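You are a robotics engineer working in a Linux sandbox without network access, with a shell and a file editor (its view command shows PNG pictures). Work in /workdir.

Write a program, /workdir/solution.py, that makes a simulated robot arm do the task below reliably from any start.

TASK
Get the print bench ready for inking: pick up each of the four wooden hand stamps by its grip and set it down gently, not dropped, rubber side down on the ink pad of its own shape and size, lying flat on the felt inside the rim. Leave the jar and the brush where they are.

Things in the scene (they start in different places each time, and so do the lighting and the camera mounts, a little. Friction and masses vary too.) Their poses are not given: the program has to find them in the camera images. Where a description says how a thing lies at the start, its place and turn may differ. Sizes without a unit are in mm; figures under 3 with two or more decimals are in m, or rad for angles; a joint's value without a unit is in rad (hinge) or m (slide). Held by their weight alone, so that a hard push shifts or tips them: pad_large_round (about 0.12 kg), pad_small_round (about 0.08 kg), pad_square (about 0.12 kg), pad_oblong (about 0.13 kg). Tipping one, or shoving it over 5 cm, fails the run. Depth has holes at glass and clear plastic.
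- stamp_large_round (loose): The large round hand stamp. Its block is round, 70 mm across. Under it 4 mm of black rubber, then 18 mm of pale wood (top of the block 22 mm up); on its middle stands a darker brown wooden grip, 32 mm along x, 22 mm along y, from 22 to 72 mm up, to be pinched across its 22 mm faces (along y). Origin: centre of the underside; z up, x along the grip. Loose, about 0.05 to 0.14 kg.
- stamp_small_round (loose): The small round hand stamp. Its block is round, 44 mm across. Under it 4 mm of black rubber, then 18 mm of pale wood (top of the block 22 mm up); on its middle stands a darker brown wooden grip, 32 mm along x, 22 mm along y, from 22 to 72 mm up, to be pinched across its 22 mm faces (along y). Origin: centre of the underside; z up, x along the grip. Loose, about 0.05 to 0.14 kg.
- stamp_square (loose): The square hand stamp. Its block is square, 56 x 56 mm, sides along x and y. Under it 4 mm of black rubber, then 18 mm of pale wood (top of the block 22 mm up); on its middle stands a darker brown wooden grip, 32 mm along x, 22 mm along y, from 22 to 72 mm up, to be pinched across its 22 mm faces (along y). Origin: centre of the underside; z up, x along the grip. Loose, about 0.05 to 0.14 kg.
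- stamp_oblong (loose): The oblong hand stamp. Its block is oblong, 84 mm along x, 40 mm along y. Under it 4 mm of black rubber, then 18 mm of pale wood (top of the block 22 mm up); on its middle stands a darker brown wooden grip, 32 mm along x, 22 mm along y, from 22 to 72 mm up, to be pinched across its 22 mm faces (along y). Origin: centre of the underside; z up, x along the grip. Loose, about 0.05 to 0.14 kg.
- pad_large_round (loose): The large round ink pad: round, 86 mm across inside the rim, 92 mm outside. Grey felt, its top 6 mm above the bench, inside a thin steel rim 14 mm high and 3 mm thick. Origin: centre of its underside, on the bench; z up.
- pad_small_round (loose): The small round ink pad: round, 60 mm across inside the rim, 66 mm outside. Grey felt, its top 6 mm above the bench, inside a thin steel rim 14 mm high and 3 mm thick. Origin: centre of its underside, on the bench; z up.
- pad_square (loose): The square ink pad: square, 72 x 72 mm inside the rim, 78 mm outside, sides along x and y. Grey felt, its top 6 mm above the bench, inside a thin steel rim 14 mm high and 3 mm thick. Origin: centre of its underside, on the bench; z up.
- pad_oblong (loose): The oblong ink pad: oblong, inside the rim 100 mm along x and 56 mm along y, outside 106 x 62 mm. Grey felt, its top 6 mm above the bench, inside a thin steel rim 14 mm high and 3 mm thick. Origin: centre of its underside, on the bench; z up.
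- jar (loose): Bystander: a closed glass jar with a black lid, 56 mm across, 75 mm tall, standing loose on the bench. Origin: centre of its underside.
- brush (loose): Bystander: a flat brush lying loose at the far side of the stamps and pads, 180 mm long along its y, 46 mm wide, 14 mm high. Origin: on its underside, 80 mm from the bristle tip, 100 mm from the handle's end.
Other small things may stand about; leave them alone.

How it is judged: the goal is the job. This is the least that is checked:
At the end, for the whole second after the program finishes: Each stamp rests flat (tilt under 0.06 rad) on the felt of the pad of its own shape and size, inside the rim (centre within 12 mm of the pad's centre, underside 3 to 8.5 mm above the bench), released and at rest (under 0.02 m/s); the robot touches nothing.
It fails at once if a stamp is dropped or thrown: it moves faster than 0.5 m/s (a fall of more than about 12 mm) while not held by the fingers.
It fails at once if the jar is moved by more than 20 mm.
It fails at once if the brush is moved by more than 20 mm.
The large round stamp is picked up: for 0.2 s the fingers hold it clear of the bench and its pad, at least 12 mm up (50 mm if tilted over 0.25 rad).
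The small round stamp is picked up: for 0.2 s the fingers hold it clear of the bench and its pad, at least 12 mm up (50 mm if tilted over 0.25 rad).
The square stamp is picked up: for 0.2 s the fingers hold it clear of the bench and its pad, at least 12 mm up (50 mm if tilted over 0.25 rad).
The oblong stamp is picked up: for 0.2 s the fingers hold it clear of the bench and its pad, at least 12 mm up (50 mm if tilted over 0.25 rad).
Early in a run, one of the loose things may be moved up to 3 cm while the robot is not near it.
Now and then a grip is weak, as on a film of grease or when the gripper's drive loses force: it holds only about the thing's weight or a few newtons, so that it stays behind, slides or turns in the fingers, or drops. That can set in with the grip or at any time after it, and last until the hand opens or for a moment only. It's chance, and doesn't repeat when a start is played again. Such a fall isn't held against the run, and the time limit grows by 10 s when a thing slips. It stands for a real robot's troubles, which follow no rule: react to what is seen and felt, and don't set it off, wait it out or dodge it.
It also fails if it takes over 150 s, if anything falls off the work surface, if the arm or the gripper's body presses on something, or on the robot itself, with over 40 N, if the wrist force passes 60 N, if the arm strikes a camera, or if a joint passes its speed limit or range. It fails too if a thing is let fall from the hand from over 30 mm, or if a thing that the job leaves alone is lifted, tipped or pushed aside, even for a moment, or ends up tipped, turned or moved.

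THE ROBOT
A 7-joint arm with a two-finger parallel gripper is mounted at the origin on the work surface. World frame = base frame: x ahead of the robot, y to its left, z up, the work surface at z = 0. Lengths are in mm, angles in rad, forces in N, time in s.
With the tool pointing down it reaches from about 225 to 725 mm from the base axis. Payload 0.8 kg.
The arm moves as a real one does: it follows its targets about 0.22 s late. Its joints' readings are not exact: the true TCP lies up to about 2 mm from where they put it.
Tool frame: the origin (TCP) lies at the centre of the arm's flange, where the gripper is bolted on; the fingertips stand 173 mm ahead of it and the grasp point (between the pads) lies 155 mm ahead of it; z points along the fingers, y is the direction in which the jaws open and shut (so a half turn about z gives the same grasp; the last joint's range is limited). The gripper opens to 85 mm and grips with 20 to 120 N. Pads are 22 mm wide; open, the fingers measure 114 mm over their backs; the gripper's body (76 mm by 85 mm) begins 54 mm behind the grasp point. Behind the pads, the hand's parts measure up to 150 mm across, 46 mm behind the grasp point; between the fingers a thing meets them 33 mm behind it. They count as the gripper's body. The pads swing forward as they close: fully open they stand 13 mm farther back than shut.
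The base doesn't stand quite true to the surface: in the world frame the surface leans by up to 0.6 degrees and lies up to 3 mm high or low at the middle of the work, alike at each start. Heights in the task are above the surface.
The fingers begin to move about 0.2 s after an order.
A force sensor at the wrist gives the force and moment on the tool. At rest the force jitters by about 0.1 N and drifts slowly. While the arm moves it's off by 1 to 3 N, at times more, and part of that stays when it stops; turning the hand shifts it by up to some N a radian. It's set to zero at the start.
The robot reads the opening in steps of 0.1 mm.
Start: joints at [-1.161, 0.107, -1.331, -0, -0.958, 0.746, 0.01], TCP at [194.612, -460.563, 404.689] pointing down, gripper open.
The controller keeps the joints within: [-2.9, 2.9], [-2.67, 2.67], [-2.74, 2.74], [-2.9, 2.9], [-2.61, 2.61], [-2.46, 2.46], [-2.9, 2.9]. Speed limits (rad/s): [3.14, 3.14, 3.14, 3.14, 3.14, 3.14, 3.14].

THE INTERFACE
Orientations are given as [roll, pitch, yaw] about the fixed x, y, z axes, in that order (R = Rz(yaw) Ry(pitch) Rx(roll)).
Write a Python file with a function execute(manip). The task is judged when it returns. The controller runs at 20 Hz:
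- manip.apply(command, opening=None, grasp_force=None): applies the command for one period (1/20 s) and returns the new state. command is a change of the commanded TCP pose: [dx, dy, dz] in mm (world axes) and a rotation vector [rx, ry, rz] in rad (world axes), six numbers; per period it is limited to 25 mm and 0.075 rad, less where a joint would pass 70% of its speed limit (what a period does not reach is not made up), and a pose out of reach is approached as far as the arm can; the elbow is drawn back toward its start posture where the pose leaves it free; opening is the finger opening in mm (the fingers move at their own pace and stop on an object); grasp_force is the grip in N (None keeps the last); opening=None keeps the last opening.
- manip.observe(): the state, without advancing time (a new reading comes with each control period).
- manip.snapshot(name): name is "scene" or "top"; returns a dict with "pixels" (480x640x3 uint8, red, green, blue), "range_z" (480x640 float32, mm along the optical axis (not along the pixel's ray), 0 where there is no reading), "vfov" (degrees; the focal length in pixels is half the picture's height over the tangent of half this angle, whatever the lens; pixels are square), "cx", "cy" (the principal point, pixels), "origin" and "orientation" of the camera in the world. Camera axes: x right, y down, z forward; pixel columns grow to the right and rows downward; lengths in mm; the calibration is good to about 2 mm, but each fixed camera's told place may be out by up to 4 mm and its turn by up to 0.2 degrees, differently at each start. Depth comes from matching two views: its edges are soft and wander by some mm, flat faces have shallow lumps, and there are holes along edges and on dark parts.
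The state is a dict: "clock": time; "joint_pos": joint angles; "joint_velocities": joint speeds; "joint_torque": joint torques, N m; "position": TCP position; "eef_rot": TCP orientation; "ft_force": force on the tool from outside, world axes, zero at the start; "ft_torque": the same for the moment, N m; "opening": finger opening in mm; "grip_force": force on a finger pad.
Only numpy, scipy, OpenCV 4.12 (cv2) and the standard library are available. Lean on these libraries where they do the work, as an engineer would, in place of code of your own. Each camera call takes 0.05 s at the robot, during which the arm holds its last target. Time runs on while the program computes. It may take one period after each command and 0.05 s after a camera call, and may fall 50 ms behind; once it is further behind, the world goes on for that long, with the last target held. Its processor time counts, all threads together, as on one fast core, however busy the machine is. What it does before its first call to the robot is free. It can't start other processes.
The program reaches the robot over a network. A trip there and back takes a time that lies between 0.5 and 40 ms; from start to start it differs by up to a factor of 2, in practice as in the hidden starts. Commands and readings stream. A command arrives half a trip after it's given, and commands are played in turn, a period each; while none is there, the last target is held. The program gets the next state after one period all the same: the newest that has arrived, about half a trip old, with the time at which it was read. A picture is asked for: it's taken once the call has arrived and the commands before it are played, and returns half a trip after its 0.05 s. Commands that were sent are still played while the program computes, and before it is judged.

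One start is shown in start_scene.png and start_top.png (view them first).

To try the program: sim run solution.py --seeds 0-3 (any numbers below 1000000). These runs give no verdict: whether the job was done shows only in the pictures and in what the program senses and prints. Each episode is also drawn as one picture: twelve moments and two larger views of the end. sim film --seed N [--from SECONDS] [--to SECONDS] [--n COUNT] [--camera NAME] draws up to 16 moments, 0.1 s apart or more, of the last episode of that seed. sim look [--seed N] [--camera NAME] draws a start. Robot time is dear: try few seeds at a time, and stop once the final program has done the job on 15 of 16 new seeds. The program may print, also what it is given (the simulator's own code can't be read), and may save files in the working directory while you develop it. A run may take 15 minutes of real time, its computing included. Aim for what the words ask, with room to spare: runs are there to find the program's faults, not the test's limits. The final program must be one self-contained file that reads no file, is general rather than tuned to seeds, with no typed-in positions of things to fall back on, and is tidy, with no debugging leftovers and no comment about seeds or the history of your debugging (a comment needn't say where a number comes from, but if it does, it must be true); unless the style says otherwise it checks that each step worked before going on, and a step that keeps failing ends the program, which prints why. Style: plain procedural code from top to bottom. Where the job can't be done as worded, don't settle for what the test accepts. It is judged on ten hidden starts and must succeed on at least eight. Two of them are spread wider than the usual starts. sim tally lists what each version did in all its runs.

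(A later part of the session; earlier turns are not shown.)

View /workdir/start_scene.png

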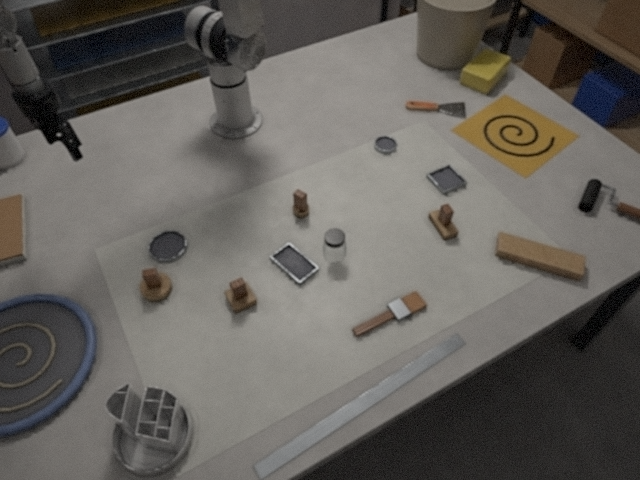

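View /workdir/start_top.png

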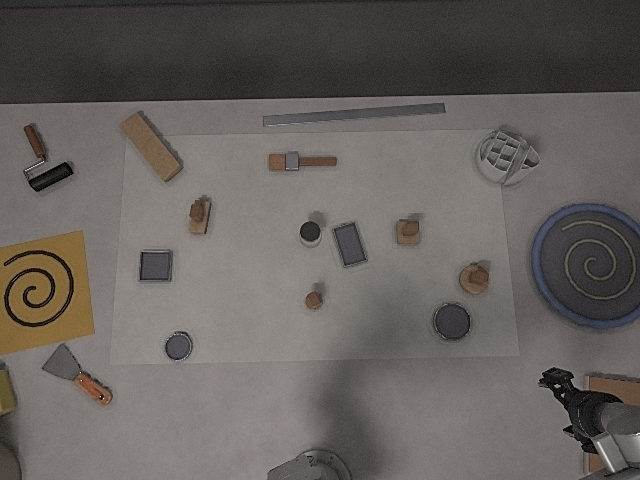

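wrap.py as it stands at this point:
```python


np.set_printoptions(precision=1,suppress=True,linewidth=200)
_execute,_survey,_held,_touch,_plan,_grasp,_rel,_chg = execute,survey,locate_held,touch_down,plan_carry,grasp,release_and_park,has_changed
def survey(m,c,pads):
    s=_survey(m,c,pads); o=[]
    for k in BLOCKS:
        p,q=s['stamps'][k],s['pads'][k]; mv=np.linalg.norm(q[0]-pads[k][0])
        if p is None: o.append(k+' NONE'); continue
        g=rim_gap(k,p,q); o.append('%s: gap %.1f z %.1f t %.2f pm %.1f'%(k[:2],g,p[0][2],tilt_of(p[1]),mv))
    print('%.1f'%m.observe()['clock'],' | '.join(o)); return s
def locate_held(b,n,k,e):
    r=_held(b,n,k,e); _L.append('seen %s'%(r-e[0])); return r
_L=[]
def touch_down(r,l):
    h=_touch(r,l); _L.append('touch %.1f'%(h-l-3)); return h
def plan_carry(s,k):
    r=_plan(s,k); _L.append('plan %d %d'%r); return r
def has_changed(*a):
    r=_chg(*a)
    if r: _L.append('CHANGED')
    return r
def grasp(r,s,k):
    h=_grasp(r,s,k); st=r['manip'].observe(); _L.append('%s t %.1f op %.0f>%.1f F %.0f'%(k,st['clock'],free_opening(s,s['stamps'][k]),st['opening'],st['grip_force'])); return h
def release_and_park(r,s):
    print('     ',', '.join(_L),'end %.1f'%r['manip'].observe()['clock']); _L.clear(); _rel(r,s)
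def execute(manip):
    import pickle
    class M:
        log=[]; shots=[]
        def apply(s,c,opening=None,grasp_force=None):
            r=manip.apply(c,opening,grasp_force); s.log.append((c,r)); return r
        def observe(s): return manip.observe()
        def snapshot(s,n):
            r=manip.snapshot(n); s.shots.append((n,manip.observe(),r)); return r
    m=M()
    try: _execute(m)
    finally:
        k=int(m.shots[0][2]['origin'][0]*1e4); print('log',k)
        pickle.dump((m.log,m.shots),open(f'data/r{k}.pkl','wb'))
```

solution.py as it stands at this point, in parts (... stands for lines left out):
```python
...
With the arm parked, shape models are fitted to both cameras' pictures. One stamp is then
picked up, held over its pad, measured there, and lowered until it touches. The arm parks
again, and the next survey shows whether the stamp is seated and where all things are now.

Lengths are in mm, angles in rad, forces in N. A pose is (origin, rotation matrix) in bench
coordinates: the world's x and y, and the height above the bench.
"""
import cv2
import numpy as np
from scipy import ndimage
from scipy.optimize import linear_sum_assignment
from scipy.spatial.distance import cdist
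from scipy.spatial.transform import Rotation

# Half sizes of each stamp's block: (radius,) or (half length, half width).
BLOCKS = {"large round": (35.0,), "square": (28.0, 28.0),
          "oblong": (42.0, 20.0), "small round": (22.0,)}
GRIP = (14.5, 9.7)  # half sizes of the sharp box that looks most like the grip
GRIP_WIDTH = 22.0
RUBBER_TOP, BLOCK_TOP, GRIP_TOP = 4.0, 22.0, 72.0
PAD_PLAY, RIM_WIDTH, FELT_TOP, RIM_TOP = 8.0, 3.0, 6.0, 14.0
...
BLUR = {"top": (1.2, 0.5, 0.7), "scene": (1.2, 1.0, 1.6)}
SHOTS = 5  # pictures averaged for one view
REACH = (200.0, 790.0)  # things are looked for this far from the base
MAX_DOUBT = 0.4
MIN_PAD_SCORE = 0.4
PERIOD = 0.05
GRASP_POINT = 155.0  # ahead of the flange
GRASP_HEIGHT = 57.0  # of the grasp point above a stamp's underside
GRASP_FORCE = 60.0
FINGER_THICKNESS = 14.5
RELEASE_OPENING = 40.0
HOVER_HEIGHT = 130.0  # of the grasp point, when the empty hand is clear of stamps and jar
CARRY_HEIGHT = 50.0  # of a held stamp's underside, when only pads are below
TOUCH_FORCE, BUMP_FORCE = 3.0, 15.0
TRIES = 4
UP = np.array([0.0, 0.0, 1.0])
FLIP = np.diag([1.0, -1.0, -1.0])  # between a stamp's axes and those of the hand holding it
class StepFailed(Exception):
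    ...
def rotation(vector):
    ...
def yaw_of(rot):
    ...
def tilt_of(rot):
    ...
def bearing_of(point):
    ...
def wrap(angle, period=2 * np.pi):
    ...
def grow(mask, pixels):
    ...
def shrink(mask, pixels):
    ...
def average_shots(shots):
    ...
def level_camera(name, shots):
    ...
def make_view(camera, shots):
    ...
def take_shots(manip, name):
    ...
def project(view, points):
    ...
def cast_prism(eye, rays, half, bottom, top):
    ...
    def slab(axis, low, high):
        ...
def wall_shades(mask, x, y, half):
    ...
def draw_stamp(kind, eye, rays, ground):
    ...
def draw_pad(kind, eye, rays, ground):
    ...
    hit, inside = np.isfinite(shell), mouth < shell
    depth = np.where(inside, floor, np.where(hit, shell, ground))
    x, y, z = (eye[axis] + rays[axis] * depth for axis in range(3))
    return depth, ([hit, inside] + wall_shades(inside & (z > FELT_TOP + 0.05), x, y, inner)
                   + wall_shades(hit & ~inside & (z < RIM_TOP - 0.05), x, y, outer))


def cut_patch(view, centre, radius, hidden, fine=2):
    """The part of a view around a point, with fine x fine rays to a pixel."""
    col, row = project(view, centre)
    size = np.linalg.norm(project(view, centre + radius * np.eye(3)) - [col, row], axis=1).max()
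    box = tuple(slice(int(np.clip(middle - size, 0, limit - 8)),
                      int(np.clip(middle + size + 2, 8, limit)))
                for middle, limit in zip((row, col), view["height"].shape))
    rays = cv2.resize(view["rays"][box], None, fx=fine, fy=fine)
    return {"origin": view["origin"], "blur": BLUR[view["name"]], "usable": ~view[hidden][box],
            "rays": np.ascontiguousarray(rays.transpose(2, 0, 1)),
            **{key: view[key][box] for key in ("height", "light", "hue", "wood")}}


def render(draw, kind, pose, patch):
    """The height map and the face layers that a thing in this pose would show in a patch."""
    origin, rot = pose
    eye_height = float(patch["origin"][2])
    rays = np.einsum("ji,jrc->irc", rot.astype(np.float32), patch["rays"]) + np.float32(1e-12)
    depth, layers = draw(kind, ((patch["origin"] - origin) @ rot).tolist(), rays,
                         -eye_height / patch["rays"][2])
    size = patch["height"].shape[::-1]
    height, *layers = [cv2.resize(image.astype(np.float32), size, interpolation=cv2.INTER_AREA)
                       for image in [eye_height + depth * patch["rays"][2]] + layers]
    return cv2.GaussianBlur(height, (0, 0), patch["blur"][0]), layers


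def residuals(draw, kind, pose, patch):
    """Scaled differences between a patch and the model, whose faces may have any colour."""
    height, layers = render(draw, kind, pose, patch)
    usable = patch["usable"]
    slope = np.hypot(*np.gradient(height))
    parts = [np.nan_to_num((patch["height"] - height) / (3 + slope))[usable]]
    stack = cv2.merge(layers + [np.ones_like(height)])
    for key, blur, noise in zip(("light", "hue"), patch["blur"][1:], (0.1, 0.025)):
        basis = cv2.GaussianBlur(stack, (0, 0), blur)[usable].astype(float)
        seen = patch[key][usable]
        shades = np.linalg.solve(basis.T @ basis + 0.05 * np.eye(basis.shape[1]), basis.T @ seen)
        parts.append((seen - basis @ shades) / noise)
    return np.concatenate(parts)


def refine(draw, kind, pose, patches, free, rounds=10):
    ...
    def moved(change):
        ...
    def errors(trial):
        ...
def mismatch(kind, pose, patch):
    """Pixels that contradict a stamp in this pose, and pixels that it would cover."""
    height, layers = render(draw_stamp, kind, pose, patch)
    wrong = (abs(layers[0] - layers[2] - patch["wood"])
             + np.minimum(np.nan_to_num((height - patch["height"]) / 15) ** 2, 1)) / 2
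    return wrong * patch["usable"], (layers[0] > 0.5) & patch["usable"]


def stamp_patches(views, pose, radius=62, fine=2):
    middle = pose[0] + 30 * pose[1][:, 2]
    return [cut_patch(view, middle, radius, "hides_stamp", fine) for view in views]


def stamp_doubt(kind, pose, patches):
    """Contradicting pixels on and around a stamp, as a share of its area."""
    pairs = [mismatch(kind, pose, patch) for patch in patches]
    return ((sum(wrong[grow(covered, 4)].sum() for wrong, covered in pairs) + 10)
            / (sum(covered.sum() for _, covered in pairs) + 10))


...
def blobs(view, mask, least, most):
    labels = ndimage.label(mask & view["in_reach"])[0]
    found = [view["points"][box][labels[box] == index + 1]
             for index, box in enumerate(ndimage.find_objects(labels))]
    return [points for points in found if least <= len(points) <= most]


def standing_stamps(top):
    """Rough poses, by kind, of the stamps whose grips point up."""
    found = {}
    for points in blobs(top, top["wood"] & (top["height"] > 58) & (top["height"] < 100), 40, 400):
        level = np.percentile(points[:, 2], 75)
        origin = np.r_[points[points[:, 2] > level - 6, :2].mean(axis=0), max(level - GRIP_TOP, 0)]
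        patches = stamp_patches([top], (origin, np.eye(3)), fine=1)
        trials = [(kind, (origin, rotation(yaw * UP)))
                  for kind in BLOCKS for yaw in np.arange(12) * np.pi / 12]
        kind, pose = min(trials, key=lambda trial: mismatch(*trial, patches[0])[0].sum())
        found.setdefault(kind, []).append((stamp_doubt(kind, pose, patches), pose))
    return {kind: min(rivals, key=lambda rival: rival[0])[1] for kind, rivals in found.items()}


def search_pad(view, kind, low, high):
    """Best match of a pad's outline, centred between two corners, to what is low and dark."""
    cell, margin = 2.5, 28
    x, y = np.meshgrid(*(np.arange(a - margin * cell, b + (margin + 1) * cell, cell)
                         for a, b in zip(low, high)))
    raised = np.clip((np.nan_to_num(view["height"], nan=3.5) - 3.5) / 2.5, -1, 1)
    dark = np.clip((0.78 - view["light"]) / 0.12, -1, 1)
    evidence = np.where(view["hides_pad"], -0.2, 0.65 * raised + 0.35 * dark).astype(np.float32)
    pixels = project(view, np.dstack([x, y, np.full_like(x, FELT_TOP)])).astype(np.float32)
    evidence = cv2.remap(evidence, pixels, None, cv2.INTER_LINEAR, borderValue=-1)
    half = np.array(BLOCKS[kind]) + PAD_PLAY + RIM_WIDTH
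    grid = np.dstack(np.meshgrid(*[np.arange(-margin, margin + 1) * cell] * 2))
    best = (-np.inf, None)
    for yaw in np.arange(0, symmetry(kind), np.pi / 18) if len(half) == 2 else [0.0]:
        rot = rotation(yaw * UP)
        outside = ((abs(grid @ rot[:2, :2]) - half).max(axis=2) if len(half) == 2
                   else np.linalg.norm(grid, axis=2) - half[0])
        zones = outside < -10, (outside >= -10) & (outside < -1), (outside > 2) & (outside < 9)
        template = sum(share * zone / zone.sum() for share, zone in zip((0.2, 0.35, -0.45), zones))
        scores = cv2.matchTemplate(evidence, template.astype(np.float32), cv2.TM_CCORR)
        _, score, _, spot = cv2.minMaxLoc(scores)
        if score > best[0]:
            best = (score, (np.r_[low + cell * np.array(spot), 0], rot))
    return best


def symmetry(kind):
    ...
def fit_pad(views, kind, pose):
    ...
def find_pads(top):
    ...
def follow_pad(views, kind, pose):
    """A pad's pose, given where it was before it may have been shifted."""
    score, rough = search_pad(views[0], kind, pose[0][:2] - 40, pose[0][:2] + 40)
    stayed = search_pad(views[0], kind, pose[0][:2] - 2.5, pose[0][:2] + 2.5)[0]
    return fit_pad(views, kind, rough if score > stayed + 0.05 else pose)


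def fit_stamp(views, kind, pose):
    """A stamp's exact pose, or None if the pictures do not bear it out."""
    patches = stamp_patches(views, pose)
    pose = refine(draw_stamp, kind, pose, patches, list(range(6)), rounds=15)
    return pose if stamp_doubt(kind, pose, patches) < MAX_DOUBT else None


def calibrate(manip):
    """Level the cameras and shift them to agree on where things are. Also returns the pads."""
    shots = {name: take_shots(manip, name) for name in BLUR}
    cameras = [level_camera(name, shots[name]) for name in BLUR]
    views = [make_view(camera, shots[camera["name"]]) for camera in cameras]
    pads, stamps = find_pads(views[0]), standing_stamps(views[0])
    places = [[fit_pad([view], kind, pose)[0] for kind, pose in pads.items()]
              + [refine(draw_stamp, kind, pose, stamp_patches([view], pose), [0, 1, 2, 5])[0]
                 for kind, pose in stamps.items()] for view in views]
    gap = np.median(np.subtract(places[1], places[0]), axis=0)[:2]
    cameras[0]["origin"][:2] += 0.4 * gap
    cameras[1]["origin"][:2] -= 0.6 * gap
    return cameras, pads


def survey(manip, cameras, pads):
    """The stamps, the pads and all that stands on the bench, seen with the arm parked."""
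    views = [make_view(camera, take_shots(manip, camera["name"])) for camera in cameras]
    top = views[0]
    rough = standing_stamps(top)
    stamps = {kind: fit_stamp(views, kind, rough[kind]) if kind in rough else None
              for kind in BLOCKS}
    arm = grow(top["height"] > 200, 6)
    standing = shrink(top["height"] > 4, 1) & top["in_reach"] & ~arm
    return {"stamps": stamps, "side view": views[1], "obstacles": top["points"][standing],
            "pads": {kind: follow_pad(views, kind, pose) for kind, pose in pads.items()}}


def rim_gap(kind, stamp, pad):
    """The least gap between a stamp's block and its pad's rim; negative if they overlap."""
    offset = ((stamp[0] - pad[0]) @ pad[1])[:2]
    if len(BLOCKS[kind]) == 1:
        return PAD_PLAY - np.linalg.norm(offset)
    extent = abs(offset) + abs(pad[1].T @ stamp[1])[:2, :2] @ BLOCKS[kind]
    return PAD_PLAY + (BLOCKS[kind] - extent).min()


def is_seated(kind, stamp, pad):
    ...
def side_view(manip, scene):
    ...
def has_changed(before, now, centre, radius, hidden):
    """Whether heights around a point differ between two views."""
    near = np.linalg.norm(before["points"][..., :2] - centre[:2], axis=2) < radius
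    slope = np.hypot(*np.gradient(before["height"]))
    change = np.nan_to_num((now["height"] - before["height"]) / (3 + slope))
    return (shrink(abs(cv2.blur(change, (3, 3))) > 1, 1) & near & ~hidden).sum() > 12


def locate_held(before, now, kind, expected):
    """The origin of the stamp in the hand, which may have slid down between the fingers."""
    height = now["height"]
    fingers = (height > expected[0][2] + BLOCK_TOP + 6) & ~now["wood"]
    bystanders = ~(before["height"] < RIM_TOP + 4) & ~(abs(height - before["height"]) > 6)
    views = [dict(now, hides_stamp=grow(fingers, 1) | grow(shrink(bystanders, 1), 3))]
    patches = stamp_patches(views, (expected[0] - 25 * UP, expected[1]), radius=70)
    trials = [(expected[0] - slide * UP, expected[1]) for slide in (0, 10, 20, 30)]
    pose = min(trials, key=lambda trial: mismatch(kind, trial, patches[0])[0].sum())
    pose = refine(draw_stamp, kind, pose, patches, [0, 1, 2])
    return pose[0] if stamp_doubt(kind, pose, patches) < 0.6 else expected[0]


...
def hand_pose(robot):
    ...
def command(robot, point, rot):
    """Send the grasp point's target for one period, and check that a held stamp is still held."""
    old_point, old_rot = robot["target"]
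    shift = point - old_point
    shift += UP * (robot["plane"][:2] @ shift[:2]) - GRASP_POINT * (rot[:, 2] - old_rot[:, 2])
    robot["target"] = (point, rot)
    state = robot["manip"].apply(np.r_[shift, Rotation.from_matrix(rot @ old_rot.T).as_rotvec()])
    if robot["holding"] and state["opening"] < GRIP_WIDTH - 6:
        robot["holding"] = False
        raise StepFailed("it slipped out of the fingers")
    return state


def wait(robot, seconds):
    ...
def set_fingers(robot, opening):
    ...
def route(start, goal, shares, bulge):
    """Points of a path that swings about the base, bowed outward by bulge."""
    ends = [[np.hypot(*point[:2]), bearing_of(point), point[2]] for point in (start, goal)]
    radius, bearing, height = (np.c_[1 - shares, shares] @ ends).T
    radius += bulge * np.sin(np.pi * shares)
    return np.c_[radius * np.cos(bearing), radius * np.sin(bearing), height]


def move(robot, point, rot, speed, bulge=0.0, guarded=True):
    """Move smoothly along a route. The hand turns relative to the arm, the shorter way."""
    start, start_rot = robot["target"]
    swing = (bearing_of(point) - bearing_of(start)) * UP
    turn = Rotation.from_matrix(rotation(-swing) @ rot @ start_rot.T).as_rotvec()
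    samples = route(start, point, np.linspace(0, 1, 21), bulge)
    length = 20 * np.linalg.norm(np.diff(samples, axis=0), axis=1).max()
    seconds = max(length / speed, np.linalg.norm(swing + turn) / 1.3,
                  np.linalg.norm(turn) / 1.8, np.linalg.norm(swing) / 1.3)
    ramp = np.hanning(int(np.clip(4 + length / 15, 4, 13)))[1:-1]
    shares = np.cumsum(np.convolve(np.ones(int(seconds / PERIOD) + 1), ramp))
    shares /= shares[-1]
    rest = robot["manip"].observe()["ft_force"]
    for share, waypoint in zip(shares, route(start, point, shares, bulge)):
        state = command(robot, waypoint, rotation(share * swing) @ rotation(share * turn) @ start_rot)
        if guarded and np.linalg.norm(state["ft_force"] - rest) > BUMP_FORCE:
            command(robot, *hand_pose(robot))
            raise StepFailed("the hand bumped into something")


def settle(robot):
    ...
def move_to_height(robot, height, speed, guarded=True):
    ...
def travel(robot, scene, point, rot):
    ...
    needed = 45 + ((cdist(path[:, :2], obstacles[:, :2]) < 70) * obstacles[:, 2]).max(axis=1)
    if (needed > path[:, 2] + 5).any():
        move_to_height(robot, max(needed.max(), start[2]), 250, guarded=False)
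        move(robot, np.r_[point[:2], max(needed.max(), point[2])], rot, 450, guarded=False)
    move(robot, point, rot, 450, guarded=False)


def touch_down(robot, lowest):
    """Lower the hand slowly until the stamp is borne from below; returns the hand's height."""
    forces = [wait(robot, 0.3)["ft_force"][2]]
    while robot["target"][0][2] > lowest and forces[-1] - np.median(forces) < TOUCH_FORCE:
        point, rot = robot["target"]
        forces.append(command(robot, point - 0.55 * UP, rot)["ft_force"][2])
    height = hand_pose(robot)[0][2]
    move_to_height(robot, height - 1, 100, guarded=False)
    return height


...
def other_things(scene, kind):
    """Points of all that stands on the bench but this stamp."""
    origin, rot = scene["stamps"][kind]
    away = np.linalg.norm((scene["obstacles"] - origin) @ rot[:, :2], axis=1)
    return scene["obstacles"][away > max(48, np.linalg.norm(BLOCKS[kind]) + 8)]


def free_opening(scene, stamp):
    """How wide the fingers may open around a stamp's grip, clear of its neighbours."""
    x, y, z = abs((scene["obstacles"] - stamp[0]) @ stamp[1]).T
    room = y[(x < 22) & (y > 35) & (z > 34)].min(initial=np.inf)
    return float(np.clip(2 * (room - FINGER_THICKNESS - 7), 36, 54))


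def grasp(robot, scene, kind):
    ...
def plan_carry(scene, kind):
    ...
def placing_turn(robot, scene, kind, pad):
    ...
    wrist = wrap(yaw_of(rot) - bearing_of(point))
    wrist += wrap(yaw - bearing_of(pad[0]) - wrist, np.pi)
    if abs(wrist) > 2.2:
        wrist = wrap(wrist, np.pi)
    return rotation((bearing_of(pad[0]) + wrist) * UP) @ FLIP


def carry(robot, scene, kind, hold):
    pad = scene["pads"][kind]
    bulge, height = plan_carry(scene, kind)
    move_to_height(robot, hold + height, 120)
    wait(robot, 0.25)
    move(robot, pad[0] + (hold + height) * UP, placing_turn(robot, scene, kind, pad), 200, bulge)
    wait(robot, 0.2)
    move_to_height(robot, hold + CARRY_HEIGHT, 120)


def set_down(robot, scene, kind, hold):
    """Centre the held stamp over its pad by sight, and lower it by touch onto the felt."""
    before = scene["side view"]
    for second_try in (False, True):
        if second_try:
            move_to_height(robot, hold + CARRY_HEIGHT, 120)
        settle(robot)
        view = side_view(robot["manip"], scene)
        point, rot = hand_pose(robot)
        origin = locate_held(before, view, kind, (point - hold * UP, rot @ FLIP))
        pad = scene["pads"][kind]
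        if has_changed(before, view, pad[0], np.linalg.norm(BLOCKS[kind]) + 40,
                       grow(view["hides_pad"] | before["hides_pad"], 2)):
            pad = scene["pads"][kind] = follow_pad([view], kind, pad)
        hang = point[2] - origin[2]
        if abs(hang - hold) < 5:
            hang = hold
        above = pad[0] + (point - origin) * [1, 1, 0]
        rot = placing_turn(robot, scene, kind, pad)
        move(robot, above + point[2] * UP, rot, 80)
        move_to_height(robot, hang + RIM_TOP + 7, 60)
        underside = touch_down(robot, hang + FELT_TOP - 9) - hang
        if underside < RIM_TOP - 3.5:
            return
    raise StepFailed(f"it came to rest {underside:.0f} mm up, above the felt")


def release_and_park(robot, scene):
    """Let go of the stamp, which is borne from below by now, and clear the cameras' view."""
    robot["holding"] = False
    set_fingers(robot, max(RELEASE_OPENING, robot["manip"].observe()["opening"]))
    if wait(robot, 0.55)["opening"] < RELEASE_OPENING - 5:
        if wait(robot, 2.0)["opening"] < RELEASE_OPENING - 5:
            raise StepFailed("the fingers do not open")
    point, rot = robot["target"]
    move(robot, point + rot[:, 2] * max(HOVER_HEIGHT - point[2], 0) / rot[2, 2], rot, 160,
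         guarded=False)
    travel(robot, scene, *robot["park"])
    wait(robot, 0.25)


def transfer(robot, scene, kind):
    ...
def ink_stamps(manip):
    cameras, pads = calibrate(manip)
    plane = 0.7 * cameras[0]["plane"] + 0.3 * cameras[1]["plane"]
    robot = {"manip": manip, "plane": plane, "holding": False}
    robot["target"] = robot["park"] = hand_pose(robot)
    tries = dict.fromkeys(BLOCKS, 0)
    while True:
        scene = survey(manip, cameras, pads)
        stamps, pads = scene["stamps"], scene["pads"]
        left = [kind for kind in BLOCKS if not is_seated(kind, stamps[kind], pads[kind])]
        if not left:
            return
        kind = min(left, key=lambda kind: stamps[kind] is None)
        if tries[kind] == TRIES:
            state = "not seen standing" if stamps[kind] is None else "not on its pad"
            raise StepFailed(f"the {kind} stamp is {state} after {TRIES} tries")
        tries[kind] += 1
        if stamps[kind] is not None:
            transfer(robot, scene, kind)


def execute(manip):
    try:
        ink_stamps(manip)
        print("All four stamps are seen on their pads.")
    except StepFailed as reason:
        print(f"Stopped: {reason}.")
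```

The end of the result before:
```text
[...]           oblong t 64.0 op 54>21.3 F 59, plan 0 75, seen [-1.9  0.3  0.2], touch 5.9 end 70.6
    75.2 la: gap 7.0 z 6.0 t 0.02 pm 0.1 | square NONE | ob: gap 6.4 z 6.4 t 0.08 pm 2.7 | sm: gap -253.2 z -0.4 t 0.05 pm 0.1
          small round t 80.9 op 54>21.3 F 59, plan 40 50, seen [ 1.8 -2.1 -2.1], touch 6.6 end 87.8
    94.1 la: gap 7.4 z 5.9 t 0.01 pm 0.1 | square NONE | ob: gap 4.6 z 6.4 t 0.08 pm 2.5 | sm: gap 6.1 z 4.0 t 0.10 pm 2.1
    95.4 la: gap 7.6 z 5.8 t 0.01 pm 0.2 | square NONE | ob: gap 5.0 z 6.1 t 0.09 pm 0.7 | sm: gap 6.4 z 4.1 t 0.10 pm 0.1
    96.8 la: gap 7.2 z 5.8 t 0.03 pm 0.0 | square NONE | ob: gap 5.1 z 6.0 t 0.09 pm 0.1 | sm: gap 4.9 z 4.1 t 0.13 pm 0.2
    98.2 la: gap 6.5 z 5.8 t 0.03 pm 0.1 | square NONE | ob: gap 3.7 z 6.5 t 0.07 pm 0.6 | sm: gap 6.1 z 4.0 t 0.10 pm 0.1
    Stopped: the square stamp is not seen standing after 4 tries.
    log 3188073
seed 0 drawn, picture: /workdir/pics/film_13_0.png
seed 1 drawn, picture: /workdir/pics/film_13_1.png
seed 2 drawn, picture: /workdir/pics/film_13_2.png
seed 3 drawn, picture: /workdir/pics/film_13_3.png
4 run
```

```bash
cd /workdir; ls -la data | grep ' r'; cat > salv.py <<'E'
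import pickle,numpy as np
from solution import *
for i,k in enumerate((3108875,2958665,3055442,3188073)):
    u=pickle._Unpickler(open(f'data/r{k}.pkl','rb'))
    try: u.load()
    except Exception as e: pass
    sh=[v for v in u.memo.values() if isinstance(v,tuple) and len(v)==3 and isinstance(v[0],str) and v[0] in BLUR]
    log=[v for v in u.memo.values() if isinstance(v,tuple) and len(v)==2 and isinstance(v[1],dict) and 'clock' in v[1]]
    G=[]
    for j in range(0,len(sh)-4,5):
        c,d=average_shots([x[2] for x in sh[j:j+5]]); G.append((sh[j][0],sh[j+4][1],dict(sh[j][2],pixels=c.astype('f2'),range_z=np.nan_to_num(d))))
    pickle.dump((log,G),open(f'data/g{i}.pkl','wb')); print(i,[(g[0][0],round(g[1]['clock'])) for g in G])
    if i in(0,2):
        for c,s in log:
            if 26.2+(i==0)*.9<s['clock']<27.3+(i==0)*.8: print(s['clock'],s['position'][2].round(1),s['ft_force'].round(1),round(s['opening'],1),round(s['grip_force'],1))
E
python3 salv.py
```

```text
-rw-r--r-- 1 agent agent 67108864 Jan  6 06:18 r2958665.pkl
-rw-r--r-- 1 agent agent 67108864 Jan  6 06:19 r3055442.pkl
-rw-r--r-- 1 agent agent 67108864 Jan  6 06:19 r3108875.pkl
-rw-r--r-- 1 agent agent 67108864 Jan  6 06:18 r3188073.pkl
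0 [('t', 0), ('s', 1), ('t', 2), ('s', 2), ('s', 6), ('s', 13)]
27.1 216.6 [-0.3 -0.4 -0.1] 33.2 0.0
27.15 216.5 [-0.4 -0.6  0.1] 25.7 0.0
27.2 216.5 [-0.6 -0.8 -0.2] 21.0 59.6
27.25 216.5 [-0.5 -0.4  0.3] 21.0 60.1
27.3 216.5 [-0.5 -0.1  0.5] 21.0 59.9
27.35 216.5 [-0.3 -0.4  0. ] 21.0 59.8
27.4 216.4 [-0.2 -0.4  0.3] 21.0 59.8
27.45 216.3 [-0.5 -0.6  0.8] 21.7 17.9
27.5 216.2 [-0.3  0.1  0.2] 22.0 5.5
27.55 216.2 [-0.3 -0.2  0.2] 22.0 4.6
27.6 216.2 [-0.1 -0.2  0.3] 22.0 4.4
27.65 216.4 [ 0.1 -0.3 -0.4] 22.0 4.4
27.7 217.4 [-0.5 -0.6 -1.3] 22.0 4.2
27.75 220.2 [-0.9 -0.7 -0.9] 22.0 3.8
27.8 225.2 [-0.5  0.2 -0.8] 22.0 3.2
27.85 231.4 [-1.4 -0.4 -0.2] 22.0 2.6
27.9 237.8 [-0.1 -0.8 -0.2] 21.8 3.2
27.95 243.7 [-0.5 -0.8  0.2] 21.7 4.1
28.0 249.0 [-0.1 -0.4  0.3] 15.7 0.0
28.05 253.8 [-0.5 -0.4  0.8] 7.6 0.0
1 [('t', 0), ('s', 1), ('t', 2), ('s', 2), ('s', 5), ('s', 14)]
2 [('t', 0), ('s', 1), ('t', 2), ('s', 2), ('s', 6), ('s', 15)]
26.225 212.2 [-0.   0.   0.3] 33.2 0.0
26.275 212.2 [-0.  -0.   0.2] 25.7 0.0
26.325 212.5 [-0.2  1.2  0.3] 21.3 59.5
26.375 212.3 [-0.3 -0.1  5.7] 21.3 61.1
26.425 212.3 [ 0.4 -0.  -0.1] 21.3 59.9
26.475 212.3 [ 0.1 -0.4 -0.5] 21.3 59.8
26.525 212.3 [ 0.1 -0.   0.5] 21.3 59.9
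26.575 212.2 [ 0.3 -0.2  0.8] 21.8 17.7
26.625 212.2 [ 0.3 -0.2  0.3] 22.0 4.0
26.675 212.2 [ 0.1 -0.4  0.1] 22.0 2.7
26.725 212.2 [-0.1 -0.6 -0.3] 22.0 2.6
26.775 212.5 [ 0.9 -0.9 -0.3] 22.0 2.5
26.825 213.9 [-0.3 -0.4 -0.4] 22.0 2.4
26.875 217.1 [-0.5 -0.2 -1.3] 22.0 2.3
26.925 221.9 [-0.9  0.6 -1. ] 22.0 1.8
26.975 227.5 [-0.9  0.3 -0.7] 22.0 1.5
27.025 233.1 [-0.1  0.5 -1. ] 22.0 2.0
27.075 238.7 [-0.2  1.  -0.5] 22.0 2.4
27.125 244.1 [-0.1  0.8 -0.8] 21.8 2.5
27.175 249.2 [0.1 0.5 0.1] 20.1 0.0
27.225 253.5 [ 0.9 -0.4 -0.4] 12.1 0.0
27.275 256.7 [ 0.1 -0.   0.2] 4.0 0.0
3 [('t', 0), ('s', 1), ('t', 2), ('s', 2), ('s', 7), ('s', 16)]
```

```bash
cd /workdir; rm data/r*.pkl data/g*.pkl; python3 - <<'E'
s=open('solution.py').read()
def between(a,b,new):
    global s
    i=s.index(a); j=s.index(b,i); s=s[:i]+new+s[j:]
def rep(a,b):
    global s
    assert a in s,a; s=s.replace(a,b)
between('def cut_patch','def residuals','''def cut_patch(view, centre, radius, hidden, fine=2):
    """The part of a view around a point, with fine x fine rays to a pixel."""
    col, row = project(view, centre)
    size = np.linalg.norm(project(view, centre + radius * np.eye(3)) - [col, row], axis=1).max()
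    box = tuple(slice(int(np.clip(middle - size, 0, limit - 8)),
                      int(np.clip(middle + size + 2, 8, limit)))
                for middle, limit in zip((row, col), view["height"].shape))
    rays = cv2.resize(view["rays"][box], None, fx=fine, fy=fine).transpose(2, 0, 1).copy()
    return {"origin": view["origin"], "blur": BLUR[view["name"]], "usable": ~view[hidden][box],
            "rays": rays, "ground": -float(view["origin"][2]) / rays[2], "ground layers": [],
            **{key: view[key][box] for key in ("height", "light", "hue", "wood")}}


def trace(draw, kind, pose, patch):
    """Draw a thing with a patch's rays, taken into the thing's own frame."""
    origin, rot = pose
    rays = np.einsum("ji,jrc->irc", rot.astype(np.float32), patch["rays"]) + 1e-12
    return draw(kind, ((patch["origin"] - origin) @ rot).tolist(), rays, patch["ground"])


def render(draw, kind, pose, patch):
    """The height map and the face layers that a thing in this pose would show in a patch."""
    depth, layers = trace(draw, kind, pose, patch)
    layers += [layer & ~layers[0] for layer in patch["ground layers"]]
    size = patch["height"].shape[::-1]
    height, *layers = [cv2.resize(image.astype(np.float32), size, interpolation=cv2.INTER_AREA)
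                       for image in [patch["origin"][2] + depth * patch["rays"][2]] + layers]
    return cv2.GaussianBlur(height, (0, 0), patch["blur"][0]), layers


''')
between('def stamp_patches','def stamp_doubt','''def stamp_patches(views, origin, pads, radius=62, fine=2):
    """Patches around a standing stamp, with the pads near it drawn in as its background."""
    patches = [cut_patch(view, origin + 30 * UP, radius, "hides_stamp", fine) for view in views]
    for kind, pad in pads.items():
        if np.linalg.norm((pad[0] - origin)[:2]) < radius + 60:
            for patch in patches:
                patch["ground"], layers = trace(draw_pad, kind, pad, patch)
                patch["ground layers"] += layers[:3]
    return patches


''')
between('def standing_stamps','def search_pad','''def standing_stamps(top, pads):
    """Rough poses, by kind, of the stamps whose grips point up."""
    poses, doubts = [], []
    for points in blobs(top, top["wood"] & (top["height"] > 58) & (top["height"] < 100), 40, 400):
        level = np.percentile(points[:, 2], 75)
        origin = np.r_[points[points[:, 2] > level - 6, :2].mean(axis=0), max(level - GRIP_TOP, 0)]
        patches = stamp_patches([top], origin, pads, fine=1)
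        trials = [(origin, rotation(yaw * UP)) for yaw in np.arange(12) * np.pi / 12]
        for kind in BLOCKS:
            pose = min(trials, key=lambda trial: mismatch(kind, trial, patches[0])[0].sum())
            poses.append(refine(draw_stamp, kind, pose, patches, [0, 1, 5], rounds=3))
            doubts.append(stamp_doubt(kind, poses[-1], patches))
    kinds = list(BLOCKS)
    pairs = zip(*linear_sum_assignment(np.reshape(doubts, (-1, len(kinds)))))
    return {kinds[col]: poses[row * len(kinds) + col] for row, col in pairs}


''')
rep('def fit_stamp(views, kind, pose):','def fit_stamp(views, kind, pose, pads):')
rep('patches = stamp_patches(views, pose)\n','patches = stamp_patches(views, pose[0], pads)\n')
rep('pads, stamps = find_pads(views[0]), standing_stamps(views[0])','pads = find_pads(views[0])\n    stamps = standing_stamps(views[0], pads)')
rep('stamp_patches([view], pose), [0, 1, 2, 5])[0]\n                 for','stamp_patches([view], pose[0], pads),\n                        [0, 1, 2, 5])[0] for')
rep('    rough = standing_stamps(top)','    pads = {kind: follow_pad(views, kind, pose) for kind, pose in pads.items()}\n    rough = standing_stamps(top, pads)')
rep('rough[kind]) if','rough[kind], pads) if')
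between('    return {"stamps": stamps','def rim_gap','''    return {"stamps": stamps, "pads": pads, "side view": views[1],
            "obstacles": top["points"][standing]}


''')
rep('def locate_held(before, now, kind, expected)','def locate_held(scene, now, kind, expected)')
rep('''    height = now["height"]
    fingers''','''    before, height = scene["side view"], now["height"]
    fingers''')
rep('stamp_patches(views, (expected[0] - 25 * UP, expected[1]), radius=70)','stamp_patches(views, expected[0] - 25 * UP, scene["pads"], radius=70)')
rep('''        origin = locate_held(before, view, kind, (point - hold * UP, rot @ FLIP))
''','')
rep('''        hang = point[2] - origin[2]
''','''        origin = locate_held(scene, view, kind, (point - hold * UP, rot @ FLIP))
        hang = point[2] - origin[2]
''')
rep('bulge=0.0, guarded=True):','bulge=0.0, guarded=True, check=None):')
rep('''        state = command(robot, waypoint, rotation(share * swing) @ rotation(share * turn) @ start_rot)
''','''        turned = rotation(share * swing) @ rotation(share * turn) @ start_rot
        state = command(robot, waypoint, turned)
        if check:
            check(state, waypoint)
''')
between('def carry(','def set_down','''def carry(robot, scene, kind, hold):
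    """Lift the stamp and take it over its pad. A weak grip ends this at the first free spot."""
    source, pad = robot["target"][0], scene["pads"][kind]
    things = other_things(scene, kind)[:, :2]

    def check_grip(state, point):
        if state["grip_force"] < GRASP_FORCE / 4:
            room = np.linalg.norm(things - point[:2], axis=1).min() - np.linalg.norm(BLOCKS[kind])
            if room > 15 or np.linalg.norm((point - source)[:2]) < 2:
                raise StepFailed("the grip went weak")

    bulge, height = plan_carry(scene, kind)
    move(robot, np.r_[source[:2], hold + height], robot["target"][1], 120, check=check_grip)
    wait(robot, 0.25)
    move(robot, pad[0] + (hold + height) * UP, placing_turn(robot, scene, kind, pad), 200, bulge,
         check=check_grip)
    wait(robot, 0.2)
    move_to_height(robot, hold + CARRY_HEIGHT, 80)


''')
rep('def touch_down(robot, lowest):','def touch_down(robot, lowest, speed=11.0):')
rep('0.55 * UP','speed * PERIOD * UP')
rep('''            robot["holding"] = False
            touch_down(robot, GRASP_HEIGHT - 5)
''','''            with suppress(StepFailed):  # it may still slide out on the way down
                touch_down(robot, GRASP_HEIGHT - 5, speed=25)
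''')
rep('import cv2\n','from contextlib import suppress\n\nimport cv2\n')
rep('def free_opening','''def hindrance(scene, kind):
    """What keeps a stamp from being taken to its pad now, or None."""
    if scene["stamps"][kind] is None:
        return "it is not seen standing"
    things = other_things(scene, kind)
    away = np.linalg.norm(things[:, :2] - scene["pads"][kind][0][:2], axis=1)
    if ((away < min(BLOCKS[kind])) & (things[:, 2] > RIM_TOP + 8)).sum() > 15:
        return "something is on its pad"
    return None


def free_opening''')
between('        kind = min(left','def execute','''        kind = min(left, key=lambda kind: hindrance(scene, kind) is not None)
        reason = hindrance(scene, kind)
        if tries[kind] == TRIES:
            raise StepFailed(f"after {TRIES} tries at the {kind} stamp, "
                             + (reason or "it is not on its pad"))
        tries[kind] += 1
        if reason is None:
            transfer(robot, scene, kind)


''')
rep('TRIES = 4','TRIES = 5')
open('solution.py','w').write(s)
s=open('wrap.py').read()
rep('def touch_down(r,l):\n    h=_touch(r,l)','def touch_down(r,l,**k):\n    h=_touch(r,l,**k)')
rep("pickle.dump((m.log,m.shots),open(f'data/r{k}.pkl','wb'))","""sh=m.shots; G=[]
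        for j in range(0,min(len(sh)-4,175),5):
            c,d=average_shots([x[2] for x in sh[j:j+5]]); G.append((sh[j][0],sh[j+4][1],dict(sh[j][2],pixels=c.round().astype('u1'),range_z=(np.clip(np.nan_to_num(d),0,6000)*10).round().astype('u2'))))
        pickle.dump((m.log,G),open(f'data/r{k}.pkl','wb'))""")
open('wrap.py','w').write(s)
E
cat solution.py wrap.py > dev.py; sim run dev.py --seeds 0-1
```

```text
seed 0: ran (75.98 s, 5.02 s of it while the program computed)
  peaks (forces smoothed over 0.04 s; joint_speed as a share of its limit): {'wrist_N': 8.95, 'joint_speed': 0.54}
  printed:
    2.8 la: gap -242.7 z 0.3 t 0.00 pm 2.0 | sq: gap -234.6 z -1.5 t 0.02 pm 3.2 | ob: gap -115.5 z -0.6 t 0.00 pm 3.4 | sm: gap -396.6 z -0.7 t 0.00 pm 2.7
          large round t 9.4 op 54>21.2 F 60, plan 0 50, seen [ 1.2  1.5 -0.2], touch 5.8 end 15.9
    20.2 la: gap 7.2 z 5.5 t 0.01 pm 0.8 | sq: gap -234.7 z -1.4 t 0.02 pm 0.1 | ob: gap -115.5 z -0.9 t 0.01 pm 0.0 | sm: gap -380.7 z -1.0 t 0.00 pm 0.1
          square t 27.6 op 54>21.0 F 60, plan 20 50, seen [ 0.6  1.2 -0.9], touch 6.2 end 34.2
    39.8 la: gap 7.2 z 5.6 t 0.01 pm 0.1 | sq: gap 5.5 z 5.1 t 0.01 pm 0.4 | ob: gap -115.6 z -0.3 t 0.01 pm 0.0 | sm: gap -381.0 z -1.1 t 0.00 pm 0.1
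          oblong t 46.0 op 54>21.0 F 60, plan 0 50, seen [ 0.3  2.1 -1.1], touch 6.1 end 52.1
    57.3 la: gap 7.0 z 5.6 t 0.02 pm 0.1 | sq: gap 6.0 z 4.9 t 0.01 pm 0.3 | ob: gap 6.2 z 4.9 t 0.03 pm 1.7 | sm: gap -380.9 z -0.7 t 0.01 pm 0.1
          small round t 61.6 op 54>21.2 F 60, plan -20 58, seen [ 3.4 -0.2  2.7], touch 5.3 end 69.3
    74.5 la: gap 6.9 z 5.5 t 0.02 pm 0.1 | sq: gap 4.4 z 4.8 t 0.03 pm 0.1 | ob: gap 6.3 z 5.2 t 0.02 pm 0.1 | sm: gap 6.6 z 5.3 t 0.03 pm 0.6
    All four stamps are seen on their pads.
    log 3108875
seed 1: ran (92.58 s, 6.31 s of it while the program computed)
  peaks (forces smoothed over 0.04 s; joint_speed as a share of its limit): {'wrist_N': 9.34, 'joint_speed': 0.45}
  printed:
    3.0 la: gap -396.5 z -1.3 t 0.01 pm 5.4 | sq: gap -561.5 z -0.4 t 0.02 pm 5.4 | ob: gap -82.0 z -0.6 t 0.03 pm 2.8 | sm: gap -325.1 z -0.4 t 0.00 pm 3.0
          large round t 7.9 op 54>21.3 F 59, plan 40 106, seen [ 3.2  3.4 -2.5], touch 9.8 end 16.6
    21.1 la: gap 6.8 z 6.0 t 0.03 pm 0.6 | sq: gap -561.1 z -0.5 t 0.00 pm 0.0 | ob: gap -82.5 z -0.7 t 0.02 pm 0.3 | sm: gap -325.0 z -0.0 t 0.00 pm 0.1
    The square stamp: the grip went weak.
          square t 25.7 op 54>21.3 F 60, plan 0 94, touch 9.0 end 31.8
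    36.3 la: gap 7.3 z 5.5 t 0.02 pm 0.0 | sq: gap -505.8 z -0.6 t 0.00 pm 0.1 | ob: gap -82.6 z -0.7 t 0.02 pm 0.1 | sm: gap -325.1 z -0.5 t 0.00 pm 0.0
          square t 41.6 op 54>21.3 F 60, plan 0 95, seen [-0.3  7.1  2.7], touch 4.2 end 51.0
    57.0 la: gap 6.6 z 6.0 t 0.04 pm 0.1 | sq: gap 6.9 z 5.9 t 0.02 pm 0.3 | ob: gap -82.4 z -0.5 t 0.03 pm 0.0 | sm: gap -325.1 z -0.3 t 0.00 pm 0.1
          oblong t 63.5 op 54>21.3 F 59, plan 0 50, seen [1.1 3.6 0. ], touch 6.2 end 69.2
    74.1 la: gap 7.6 z 5.7 t 0.01 pm 0.2 | sq: gap 6.6 z 5.9 t 0.02 pm 0.1 | ob: gap 7.3 z 5.2 t 0.02 pm 0.2 | sm: gap -325.1 z -0.2 t 0.00 pm 0.0
          small round t 79.0 op 54>21.3 F 59, plan 0 50, seen [1.1 4.7 0.2], touch 4.9 end 86.2
    91.1 la: gap 6.5 z 5.7 t 0.03 pm 0.3 | sq: gap 6.7 z 6.1 t 0.03 pm 0.0 | ob: gap 7.2 z 5.5 t 0.01 pm 0.1 | sm: gap 6.8 z 6.2 t 0.01 pm 0.8
    All four stamps are seen on their pads.
    log 2958665
seed 0 drawn, picture: /workdir/pics/film_15_0.png
seed 1 drawn, picture: /workdir/pics/film_15_1.png
2 run
```

View /workdir/pics/film_15_1.png

```bash
cd /workdir; cat > rp.py <<'E'
import pickle,numpy as np,solution as S
np.set_printoptions(precision=2,suppress=True,linewidth=200)
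def load(k):
    log,G=pickle.load(open(f'data/r{k}.pkl','rb'))
    return log,[(n,s,dict(x,range_z=x['range_z'].astype('f4')/10)) for n,s,x in G]
class Fake:
    def __init__(s,t,c): s.d={'top':t,'scene':c}
    def snapshot(s,n): return s.d[n]
def surveys(G): return [Fake(G[i][2],G[i+1][2]) for i in range(len(G)-1) if G[i][0]=='top']
def show(k,a,b,n=1):
    for c,s in load(k)[0][::n]:
        if a<s['clock']<b: print('%.2f'%s['clock'],s['position'].round(1),s['ft_force'].round(1),round(s['opening'],1),round(s['grip_force'],1))
E
cat > t5.py <<'E'
from rp import *
show(2958665,7.8,16.7,4)
l=S.linear_sum_assignment
def lsa(m):
    m=np.array(m); r=l(m); print(m[:,r[1]].ravel()); return r
S.linear_sum_assignment=lsa
for k in(3108875,2958665):
    F=surveys(load(k)[1]); c,p=S.calibrate(F[0]); S.survey(F[-1],c,p)
E
python3 t5.py
```

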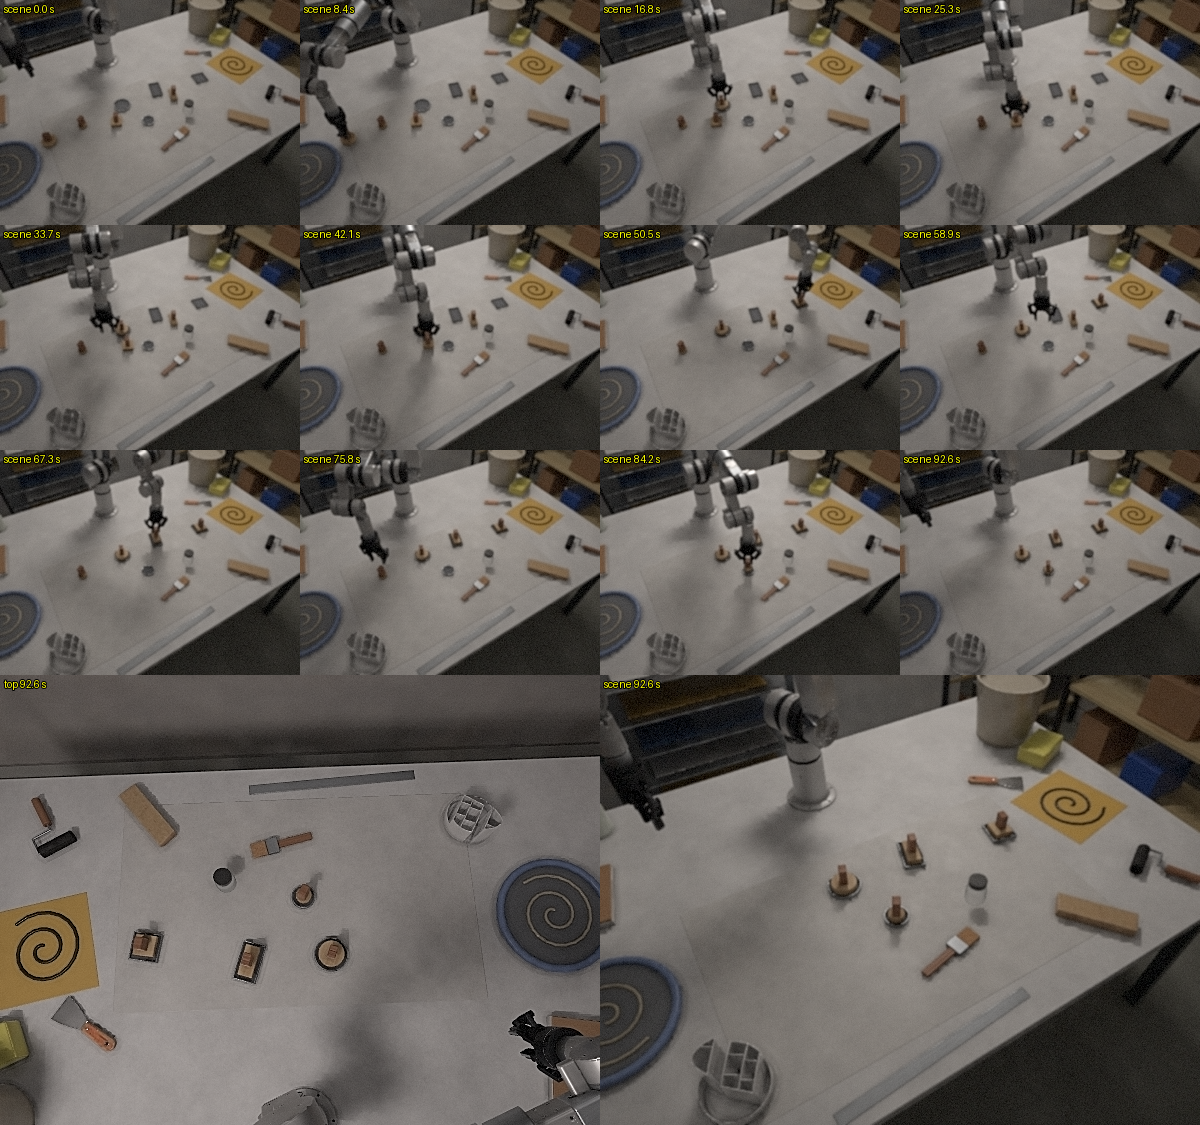

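```text
7.91 [ 443.  -487.5  211.5] [ 0.5 -0.4  0.6] 21.3 58.5
8.11 [ 443.  -487.5  211.5] [ 0.9 -0.7  0.7] 21.3 58.6
8.31 [ 441.2 -485.7  215.5] [-0.9  0.9 -2. ] 21.3 58.5
8.51 [ 443.  -487.6  240.6] [ 0.2 -0.2 -1. ] 21.3 58.5
8.71 [ 442.8 -487.4  263.2] [-0.1 -0.2 -1.6] 21.3 58.5
8.91 [ 442.9 -487.5  286.9] [-0.8 -0.3 -1.9] 21.3 58.5
9.11 [ 443.  -487.7  307.4] [-0.2 -0.4 -0.7] 21.3 58.5
9.31 [ 442.8 -487.4  315.3] [-0.1  0.3 -1.2] 21.3 58.5
9.51 [ 442.7 -487.3  316.7] [-0.2 -0.  -1.2] 21.3 58.5
9.71 [ 443.  -486.8  317.8] [-0.3 -0.1 -1.2] 21.3 58.5
9.91 [ 450.9 -474.8  318.8] [-0.4 -0.6 -1.1] 21.3 58.5
10.11 [ 466.1 -448.2  318.1] [ 0.1 -0.  -0.4] 21.3 58.4
10.31 [ 481.2 -416.4  318.5] [ 1.1 -0.8 -0.9] 21.3 58.4
10.51 [ 493.3 -382.6  318.8] [ 1.  -1.  -1.4] 21.3 58.4
10.71 [ 501.5 -347.3  319.1] [ 0.2 -0.5 -0.3] 21.3 58.4
10.91 [ 505.2 -310.9  319.5] [ 0.6  0.5 -0.5] 21.3 58.4
11.11 [ 504.  -273.9  319.9] [-0.  -0.1 -0.4] 21.8 10.7
11.31 [ 497.9 -236.7  320.3] [-0.1  1.2 -0.7] 21.2 63.1
11.51 [ 486.8 -200.   320.8] [ 0.7 -0.6 -1.9] 21.2 63.2
11.71 [ 471.1 -164.5  321.3] [ 0.4 -0.6 -1.4] 21.2 63.3
11.91 [ 451.3 -130.8  321.7] [-0.1  0.7 -0.1] 21.2 63.3
12.11 [ 430.5 -102.2  322.1] [ 0.2  0.8 -1.9] 21.2 63.3
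12.31 [418.2 -87.9 320.8] [ 0.4  0.7 -1.2] 21.2 63.3
12.51 [414.6 -84.8 318.2] [ 0.1  0.4 -0.6] 21.2 63.3
12.71 [413.8 -84.3 316.1] [ 0.4  0.  -0.2] 21.2 63.3
12.91 [413.5 -84.  306.4] [ 0.7  0.3 -0.9] 21.2 63.3
13.11 [413.6 -83.9 291.6] [ 0.2  0.9 -0.6] 21.2 63.3
13.31 [413.7 -83.9 276.6] [ 0.8  0.7 -1.1] 21.2 63.3
13.51 [413.4 -83.9 264.5] [ 0.   0.5 -1.1] 21.2 63.3
13.71 [413.7 -83.9 261.7] [ 0.2  0.3 -1.2] 21.2 63.3
14.25 [413.6 -83.9 260.7] [ 0.2  0.5 -1. ] 21.2 63.3
14.45 [412.3 -85.1 259.6] [-0.5  0.5 -1.3] 21.2 63.3
14.65 [410.7 -86.8 256.4] [ 0.  -0.  -0.8] 21.2 63.3
14.85 [410.5 -87.3 246.7] [ 0.   0.5 -0.5] 21.2 63.3
15.05 [410.3 -87.3 236.1] [ 0.   0.6 -1.3] 21.2 63.3
15.25 [410.6 -87.4 232.7] [ 0.3  0.4 -1.4] 21.2 63.3
15.45 [410.6 -87.4 231.7] [ 0.3 -0.  -1. ] 21.2 63.3
15.65 [410.5 -87.3 229.7] [ 0.2  0.2 -1.3] 21.2 63.3
15.85 [410.5 -87.2 227.5] [ 0.2  0.5 -0.8] 21.2 63.3
16.05 [410.5 -87.3 225.3] [ 0.1  0.3 -1. ] 21.2 63.3
16.25 [410.5 -87.3 223.1] [ 0.1  0.3 -1.1] 21.2 63.3
16.45 [410.5 -87.2 221. ] [-0.3  0.6  1.9] 21.2 63.6
16.65 [411.  -87.4 220.9] [-1.   0.8  5.6] 21.2 64.1
[-0.74 -0.59 -0.45 -0.34 -0.57 -0.72 -0.56 -0.39 -0.49 -0.48 -0.67 -0.38 -0.39 -0.41 -0.32 -0.74]
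[0.06 0.21 0.44 0.87 0.22 0.1  0.48 0.61 0.5  0.51 0.11 0.69 0.56 0.47 0.53 0.12]
[0.32 0.45 0.53 0.57 0.8  0.18 0.2  0.46 1.07 0.35 0.18 0.52 0.75 0.44 0.43 0.23]
[-0.77 -0.6  -0.43 -0.4  -0.56 -0.66 -0.57 -0.47 -0.46 -0.47 -0.75 -0.43 -0.36 -0.39 -0.39 -0.81]
[0.07 0.52 0.21 0.8  0.48 0.1  0.44 0.61 0.21 0.42 0.05 0.78 0.51 0.52 0.58 0.15 0.57 0.42 0.54 0.63]
[0.31 0.47 0.56 0.55 0.78 0.22 0.2  0.45 1.13 0.36 0.21 0.51 0.8  0.53 0.49 0.26 0.62 0.57 0.53 0.43]
```

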